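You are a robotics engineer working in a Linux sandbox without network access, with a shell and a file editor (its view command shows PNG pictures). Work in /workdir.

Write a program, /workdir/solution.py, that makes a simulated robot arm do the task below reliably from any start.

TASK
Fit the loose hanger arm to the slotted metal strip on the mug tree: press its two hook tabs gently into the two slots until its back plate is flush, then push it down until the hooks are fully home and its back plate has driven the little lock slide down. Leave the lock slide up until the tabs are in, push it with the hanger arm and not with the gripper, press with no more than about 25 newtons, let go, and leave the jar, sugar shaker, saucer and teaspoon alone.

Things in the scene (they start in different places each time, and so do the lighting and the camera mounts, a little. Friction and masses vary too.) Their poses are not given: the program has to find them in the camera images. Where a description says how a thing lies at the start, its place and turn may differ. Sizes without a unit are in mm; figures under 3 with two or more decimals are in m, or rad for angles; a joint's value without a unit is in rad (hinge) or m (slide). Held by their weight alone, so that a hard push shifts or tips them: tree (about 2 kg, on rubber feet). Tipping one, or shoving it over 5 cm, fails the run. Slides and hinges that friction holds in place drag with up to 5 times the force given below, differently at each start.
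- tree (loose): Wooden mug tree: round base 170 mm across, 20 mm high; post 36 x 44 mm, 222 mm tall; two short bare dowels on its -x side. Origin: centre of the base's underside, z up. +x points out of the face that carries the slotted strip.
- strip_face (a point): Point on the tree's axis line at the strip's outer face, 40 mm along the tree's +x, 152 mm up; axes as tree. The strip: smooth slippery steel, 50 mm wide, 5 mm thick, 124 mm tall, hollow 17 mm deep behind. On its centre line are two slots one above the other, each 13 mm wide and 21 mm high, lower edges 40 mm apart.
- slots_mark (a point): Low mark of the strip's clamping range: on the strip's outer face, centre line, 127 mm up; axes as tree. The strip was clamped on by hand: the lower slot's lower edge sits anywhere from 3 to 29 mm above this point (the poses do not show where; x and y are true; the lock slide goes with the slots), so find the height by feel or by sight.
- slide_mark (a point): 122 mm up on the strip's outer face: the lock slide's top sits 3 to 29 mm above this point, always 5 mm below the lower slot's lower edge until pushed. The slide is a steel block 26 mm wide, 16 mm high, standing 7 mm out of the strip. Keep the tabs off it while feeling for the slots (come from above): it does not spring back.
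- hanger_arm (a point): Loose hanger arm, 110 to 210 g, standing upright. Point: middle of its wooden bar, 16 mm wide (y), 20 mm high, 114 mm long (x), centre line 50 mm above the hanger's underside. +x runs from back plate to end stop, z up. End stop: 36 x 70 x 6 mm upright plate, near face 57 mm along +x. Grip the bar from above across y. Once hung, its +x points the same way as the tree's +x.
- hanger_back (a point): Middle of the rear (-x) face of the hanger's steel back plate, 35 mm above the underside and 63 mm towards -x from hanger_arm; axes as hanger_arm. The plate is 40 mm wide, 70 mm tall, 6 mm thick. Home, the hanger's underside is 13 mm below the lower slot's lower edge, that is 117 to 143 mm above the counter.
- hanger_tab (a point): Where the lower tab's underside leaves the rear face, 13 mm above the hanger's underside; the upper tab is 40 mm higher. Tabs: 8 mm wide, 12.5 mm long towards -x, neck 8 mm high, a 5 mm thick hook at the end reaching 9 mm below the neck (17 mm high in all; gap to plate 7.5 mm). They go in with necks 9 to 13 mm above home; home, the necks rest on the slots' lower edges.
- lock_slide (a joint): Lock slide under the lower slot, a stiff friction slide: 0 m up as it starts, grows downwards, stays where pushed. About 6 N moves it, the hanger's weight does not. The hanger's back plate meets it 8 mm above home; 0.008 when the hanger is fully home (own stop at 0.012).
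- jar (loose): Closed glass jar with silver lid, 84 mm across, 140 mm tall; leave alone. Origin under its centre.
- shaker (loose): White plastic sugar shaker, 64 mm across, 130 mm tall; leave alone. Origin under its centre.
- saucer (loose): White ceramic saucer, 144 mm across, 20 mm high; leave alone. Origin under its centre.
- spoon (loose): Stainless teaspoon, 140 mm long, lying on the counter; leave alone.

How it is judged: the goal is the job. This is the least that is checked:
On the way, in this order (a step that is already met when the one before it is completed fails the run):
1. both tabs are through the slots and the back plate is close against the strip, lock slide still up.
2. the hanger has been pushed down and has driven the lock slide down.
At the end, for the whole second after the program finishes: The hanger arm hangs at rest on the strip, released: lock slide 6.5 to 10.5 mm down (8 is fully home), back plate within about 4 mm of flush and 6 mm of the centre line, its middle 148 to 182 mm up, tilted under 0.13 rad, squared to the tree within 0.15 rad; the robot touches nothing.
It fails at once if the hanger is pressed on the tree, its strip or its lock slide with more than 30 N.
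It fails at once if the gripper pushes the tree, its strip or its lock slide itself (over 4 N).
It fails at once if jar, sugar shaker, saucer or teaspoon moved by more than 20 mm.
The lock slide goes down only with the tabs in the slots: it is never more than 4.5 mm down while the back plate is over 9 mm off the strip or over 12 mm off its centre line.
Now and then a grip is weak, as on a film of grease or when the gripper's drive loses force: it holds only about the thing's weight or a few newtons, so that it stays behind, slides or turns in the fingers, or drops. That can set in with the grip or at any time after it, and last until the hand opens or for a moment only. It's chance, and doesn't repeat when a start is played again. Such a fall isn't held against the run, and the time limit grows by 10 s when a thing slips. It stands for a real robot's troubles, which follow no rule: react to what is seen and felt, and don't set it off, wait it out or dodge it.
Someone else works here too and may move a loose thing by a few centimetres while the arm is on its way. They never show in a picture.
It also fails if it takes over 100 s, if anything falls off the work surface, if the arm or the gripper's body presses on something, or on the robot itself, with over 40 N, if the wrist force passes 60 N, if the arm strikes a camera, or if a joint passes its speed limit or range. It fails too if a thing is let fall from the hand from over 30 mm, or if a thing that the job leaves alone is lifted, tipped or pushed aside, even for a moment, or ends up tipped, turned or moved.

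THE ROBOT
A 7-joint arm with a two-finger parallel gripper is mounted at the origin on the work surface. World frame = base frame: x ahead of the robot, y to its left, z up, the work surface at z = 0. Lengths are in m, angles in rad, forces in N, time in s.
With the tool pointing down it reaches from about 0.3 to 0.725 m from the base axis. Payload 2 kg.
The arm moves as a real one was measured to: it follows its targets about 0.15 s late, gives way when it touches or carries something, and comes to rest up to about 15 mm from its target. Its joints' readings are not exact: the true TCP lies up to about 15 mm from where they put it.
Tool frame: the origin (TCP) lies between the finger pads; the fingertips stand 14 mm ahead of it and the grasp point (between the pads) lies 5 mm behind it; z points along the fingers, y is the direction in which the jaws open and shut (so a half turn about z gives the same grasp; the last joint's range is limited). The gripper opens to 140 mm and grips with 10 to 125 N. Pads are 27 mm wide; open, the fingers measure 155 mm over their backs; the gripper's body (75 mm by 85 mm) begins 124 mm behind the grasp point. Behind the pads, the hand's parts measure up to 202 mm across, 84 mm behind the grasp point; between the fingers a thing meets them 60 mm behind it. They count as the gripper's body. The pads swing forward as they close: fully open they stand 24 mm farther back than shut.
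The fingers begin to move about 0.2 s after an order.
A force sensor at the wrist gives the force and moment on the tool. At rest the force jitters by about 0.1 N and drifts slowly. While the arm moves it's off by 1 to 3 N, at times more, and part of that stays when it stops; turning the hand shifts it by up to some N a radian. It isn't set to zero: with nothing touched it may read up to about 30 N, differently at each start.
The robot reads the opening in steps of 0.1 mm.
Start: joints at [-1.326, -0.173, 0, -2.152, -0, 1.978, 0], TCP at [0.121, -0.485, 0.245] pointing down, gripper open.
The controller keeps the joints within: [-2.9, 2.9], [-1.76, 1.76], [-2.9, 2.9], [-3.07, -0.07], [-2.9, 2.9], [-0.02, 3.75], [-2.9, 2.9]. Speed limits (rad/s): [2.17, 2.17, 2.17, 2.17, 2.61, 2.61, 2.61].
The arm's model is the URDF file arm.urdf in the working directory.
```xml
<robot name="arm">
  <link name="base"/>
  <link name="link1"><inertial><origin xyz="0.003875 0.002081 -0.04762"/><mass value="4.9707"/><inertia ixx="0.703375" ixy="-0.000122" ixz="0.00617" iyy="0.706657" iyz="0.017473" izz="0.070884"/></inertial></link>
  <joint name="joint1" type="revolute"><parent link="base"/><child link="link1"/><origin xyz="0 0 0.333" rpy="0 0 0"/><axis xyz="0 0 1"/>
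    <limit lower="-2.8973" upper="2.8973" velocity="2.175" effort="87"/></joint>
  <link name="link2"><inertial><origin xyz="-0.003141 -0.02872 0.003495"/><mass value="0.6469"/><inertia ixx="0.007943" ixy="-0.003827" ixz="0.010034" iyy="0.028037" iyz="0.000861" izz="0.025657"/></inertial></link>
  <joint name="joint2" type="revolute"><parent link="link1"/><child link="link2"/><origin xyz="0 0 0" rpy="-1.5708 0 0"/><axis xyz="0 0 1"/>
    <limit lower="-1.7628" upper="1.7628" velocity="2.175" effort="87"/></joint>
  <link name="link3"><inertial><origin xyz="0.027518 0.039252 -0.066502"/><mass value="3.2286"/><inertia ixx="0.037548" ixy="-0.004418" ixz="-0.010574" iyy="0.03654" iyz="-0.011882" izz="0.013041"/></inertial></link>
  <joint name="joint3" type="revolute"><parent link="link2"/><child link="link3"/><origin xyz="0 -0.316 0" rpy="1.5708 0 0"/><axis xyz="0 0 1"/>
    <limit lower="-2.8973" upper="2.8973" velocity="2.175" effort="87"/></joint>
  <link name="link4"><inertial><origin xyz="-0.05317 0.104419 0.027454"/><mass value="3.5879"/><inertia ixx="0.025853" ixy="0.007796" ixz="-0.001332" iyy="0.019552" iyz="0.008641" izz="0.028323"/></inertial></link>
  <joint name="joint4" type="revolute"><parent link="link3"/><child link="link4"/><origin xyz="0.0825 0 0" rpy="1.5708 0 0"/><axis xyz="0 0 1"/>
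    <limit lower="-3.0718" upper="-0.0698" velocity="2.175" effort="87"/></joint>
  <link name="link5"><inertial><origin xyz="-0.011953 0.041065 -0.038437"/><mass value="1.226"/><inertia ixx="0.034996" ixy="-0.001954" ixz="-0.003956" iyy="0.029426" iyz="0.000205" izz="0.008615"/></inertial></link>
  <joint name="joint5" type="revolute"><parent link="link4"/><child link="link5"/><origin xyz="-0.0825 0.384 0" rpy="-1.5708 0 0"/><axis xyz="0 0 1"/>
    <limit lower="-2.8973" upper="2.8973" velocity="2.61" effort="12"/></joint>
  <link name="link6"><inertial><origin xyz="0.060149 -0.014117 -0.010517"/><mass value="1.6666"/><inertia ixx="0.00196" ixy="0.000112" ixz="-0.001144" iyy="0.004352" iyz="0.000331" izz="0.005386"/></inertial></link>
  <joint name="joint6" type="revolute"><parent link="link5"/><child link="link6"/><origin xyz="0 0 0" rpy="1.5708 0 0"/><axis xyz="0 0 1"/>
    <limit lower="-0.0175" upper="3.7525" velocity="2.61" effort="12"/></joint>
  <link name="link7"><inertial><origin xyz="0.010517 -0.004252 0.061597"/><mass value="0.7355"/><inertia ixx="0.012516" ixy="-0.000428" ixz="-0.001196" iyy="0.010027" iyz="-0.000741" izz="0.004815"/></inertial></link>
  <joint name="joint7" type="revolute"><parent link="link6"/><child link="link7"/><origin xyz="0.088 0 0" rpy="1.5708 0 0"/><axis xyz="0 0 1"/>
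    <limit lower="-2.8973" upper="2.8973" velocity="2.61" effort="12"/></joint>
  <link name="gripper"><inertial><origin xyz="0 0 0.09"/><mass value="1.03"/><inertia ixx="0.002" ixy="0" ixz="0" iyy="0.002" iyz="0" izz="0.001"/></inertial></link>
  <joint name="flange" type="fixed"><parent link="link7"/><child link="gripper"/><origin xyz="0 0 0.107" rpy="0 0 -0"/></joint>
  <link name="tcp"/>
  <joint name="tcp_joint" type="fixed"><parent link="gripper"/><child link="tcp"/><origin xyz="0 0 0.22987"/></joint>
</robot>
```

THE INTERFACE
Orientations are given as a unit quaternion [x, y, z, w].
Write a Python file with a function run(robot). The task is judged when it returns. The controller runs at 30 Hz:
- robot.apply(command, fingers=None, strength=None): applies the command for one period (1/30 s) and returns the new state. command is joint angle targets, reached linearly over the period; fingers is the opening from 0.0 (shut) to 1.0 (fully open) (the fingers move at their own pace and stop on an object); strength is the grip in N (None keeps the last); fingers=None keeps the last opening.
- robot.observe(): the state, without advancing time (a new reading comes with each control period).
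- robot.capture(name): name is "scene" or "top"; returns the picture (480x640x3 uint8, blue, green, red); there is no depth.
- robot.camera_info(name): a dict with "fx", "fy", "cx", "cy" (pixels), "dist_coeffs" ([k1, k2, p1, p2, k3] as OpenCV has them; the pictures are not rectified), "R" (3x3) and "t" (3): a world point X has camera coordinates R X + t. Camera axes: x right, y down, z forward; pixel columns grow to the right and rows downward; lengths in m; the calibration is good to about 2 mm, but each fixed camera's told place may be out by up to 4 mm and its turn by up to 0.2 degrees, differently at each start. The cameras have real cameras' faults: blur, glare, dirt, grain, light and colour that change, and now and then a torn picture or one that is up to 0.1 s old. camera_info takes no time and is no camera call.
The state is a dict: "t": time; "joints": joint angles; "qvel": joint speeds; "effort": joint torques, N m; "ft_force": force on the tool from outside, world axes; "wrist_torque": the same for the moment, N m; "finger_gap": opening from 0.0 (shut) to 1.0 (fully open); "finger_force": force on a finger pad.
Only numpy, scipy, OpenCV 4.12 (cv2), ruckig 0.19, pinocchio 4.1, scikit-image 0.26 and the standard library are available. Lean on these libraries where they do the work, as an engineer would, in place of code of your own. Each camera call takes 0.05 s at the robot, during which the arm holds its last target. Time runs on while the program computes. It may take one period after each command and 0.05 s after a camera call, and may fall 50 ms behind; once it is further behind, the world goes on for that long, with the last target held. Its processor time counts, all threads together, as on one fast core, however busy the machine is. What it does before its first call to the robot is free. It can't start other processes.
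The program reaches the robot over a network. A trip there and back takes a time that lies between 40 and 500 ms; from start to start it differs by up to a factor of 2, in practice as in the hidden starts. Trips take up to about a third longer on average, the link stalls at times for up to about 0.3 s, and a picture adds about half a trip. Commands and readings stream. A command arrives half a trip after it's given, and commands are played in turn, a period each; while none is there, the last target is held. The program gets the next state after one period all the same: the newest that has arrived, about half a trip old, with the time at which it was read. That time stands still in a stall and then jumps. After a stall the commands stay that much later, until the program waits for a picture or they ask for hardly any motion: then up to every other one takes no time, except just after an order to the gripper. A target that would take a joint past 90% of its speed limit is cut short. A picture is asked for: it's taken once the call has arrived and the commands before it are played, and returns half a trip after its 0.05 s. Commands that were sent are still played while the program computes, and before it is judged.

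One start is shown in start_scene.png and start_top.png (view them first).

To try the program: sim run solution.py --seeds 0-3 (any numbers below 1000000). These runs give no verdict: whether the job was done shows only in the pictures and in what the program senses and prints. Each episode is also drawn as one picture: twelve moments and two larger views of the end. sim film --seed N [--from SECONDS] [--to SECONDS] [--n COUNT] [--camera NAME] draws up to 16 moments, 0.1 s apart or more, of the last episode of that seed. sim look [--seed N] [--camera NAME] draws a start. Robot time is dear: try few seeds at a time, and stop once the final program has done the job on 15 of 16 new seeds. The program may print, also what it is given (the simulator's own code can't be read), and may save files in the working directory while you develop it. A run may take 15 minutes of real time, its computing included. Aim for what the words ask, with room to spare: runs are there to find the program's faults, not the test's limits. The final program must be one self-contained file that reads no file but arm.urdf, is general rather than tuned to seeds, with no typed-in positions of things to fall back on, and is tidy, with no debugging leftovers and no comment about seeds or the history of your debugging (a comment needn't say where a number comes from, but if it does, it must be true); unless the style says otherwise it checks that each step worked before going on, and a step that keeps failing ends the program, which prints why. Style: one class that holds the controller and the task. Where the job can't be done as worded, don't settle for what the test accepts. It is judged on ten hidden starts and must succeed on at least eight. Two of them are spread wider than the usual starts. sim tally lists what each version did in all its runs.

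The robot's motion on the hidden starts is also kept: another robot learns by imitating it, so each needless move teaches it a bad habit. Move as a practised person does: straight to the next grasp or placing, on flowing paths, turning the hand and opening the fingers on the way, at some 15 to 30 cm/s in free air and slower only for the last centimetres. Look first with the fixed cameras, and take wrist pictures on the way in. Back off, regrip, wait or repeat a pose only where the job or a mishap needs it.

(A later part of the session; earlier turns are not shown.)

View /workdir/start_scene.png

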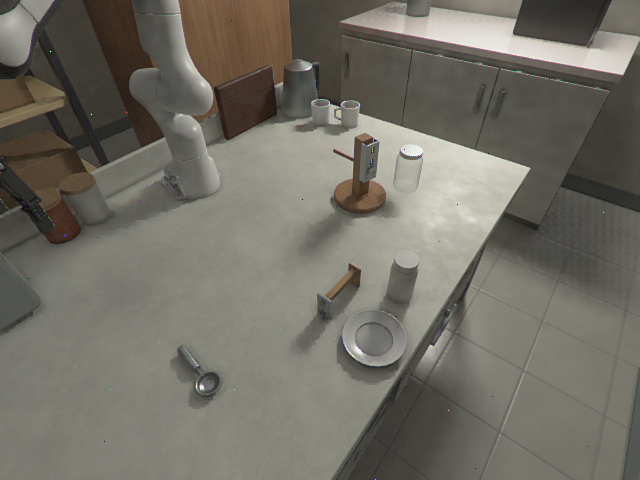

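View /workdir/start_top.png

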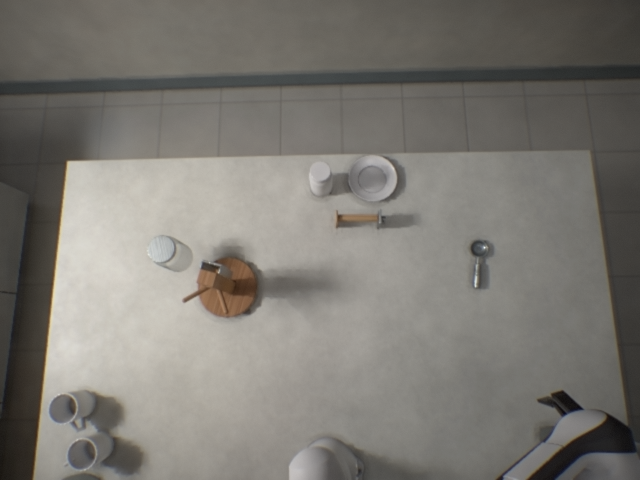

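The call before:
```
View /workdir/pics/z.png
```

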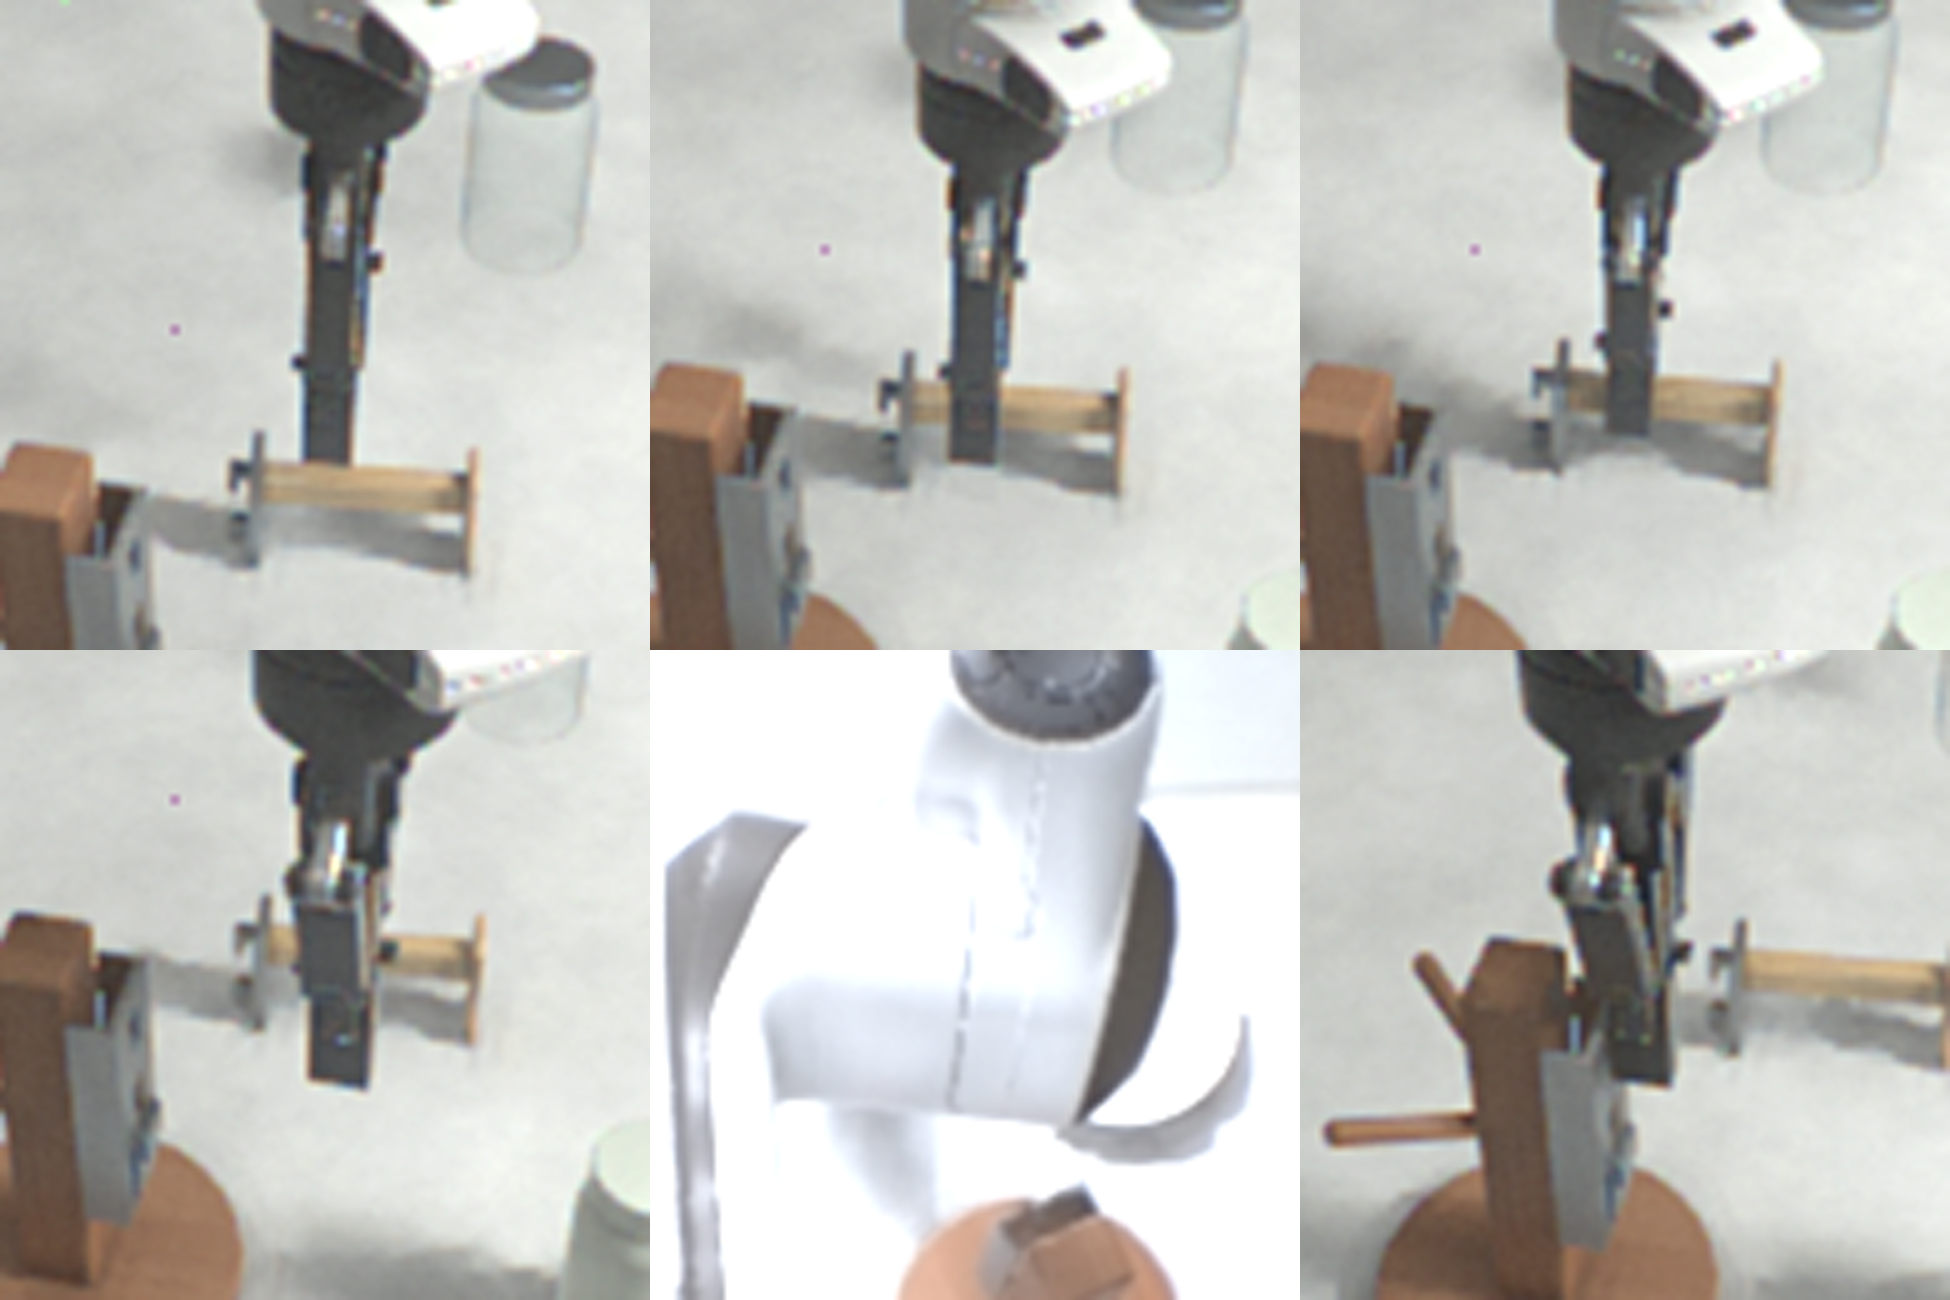

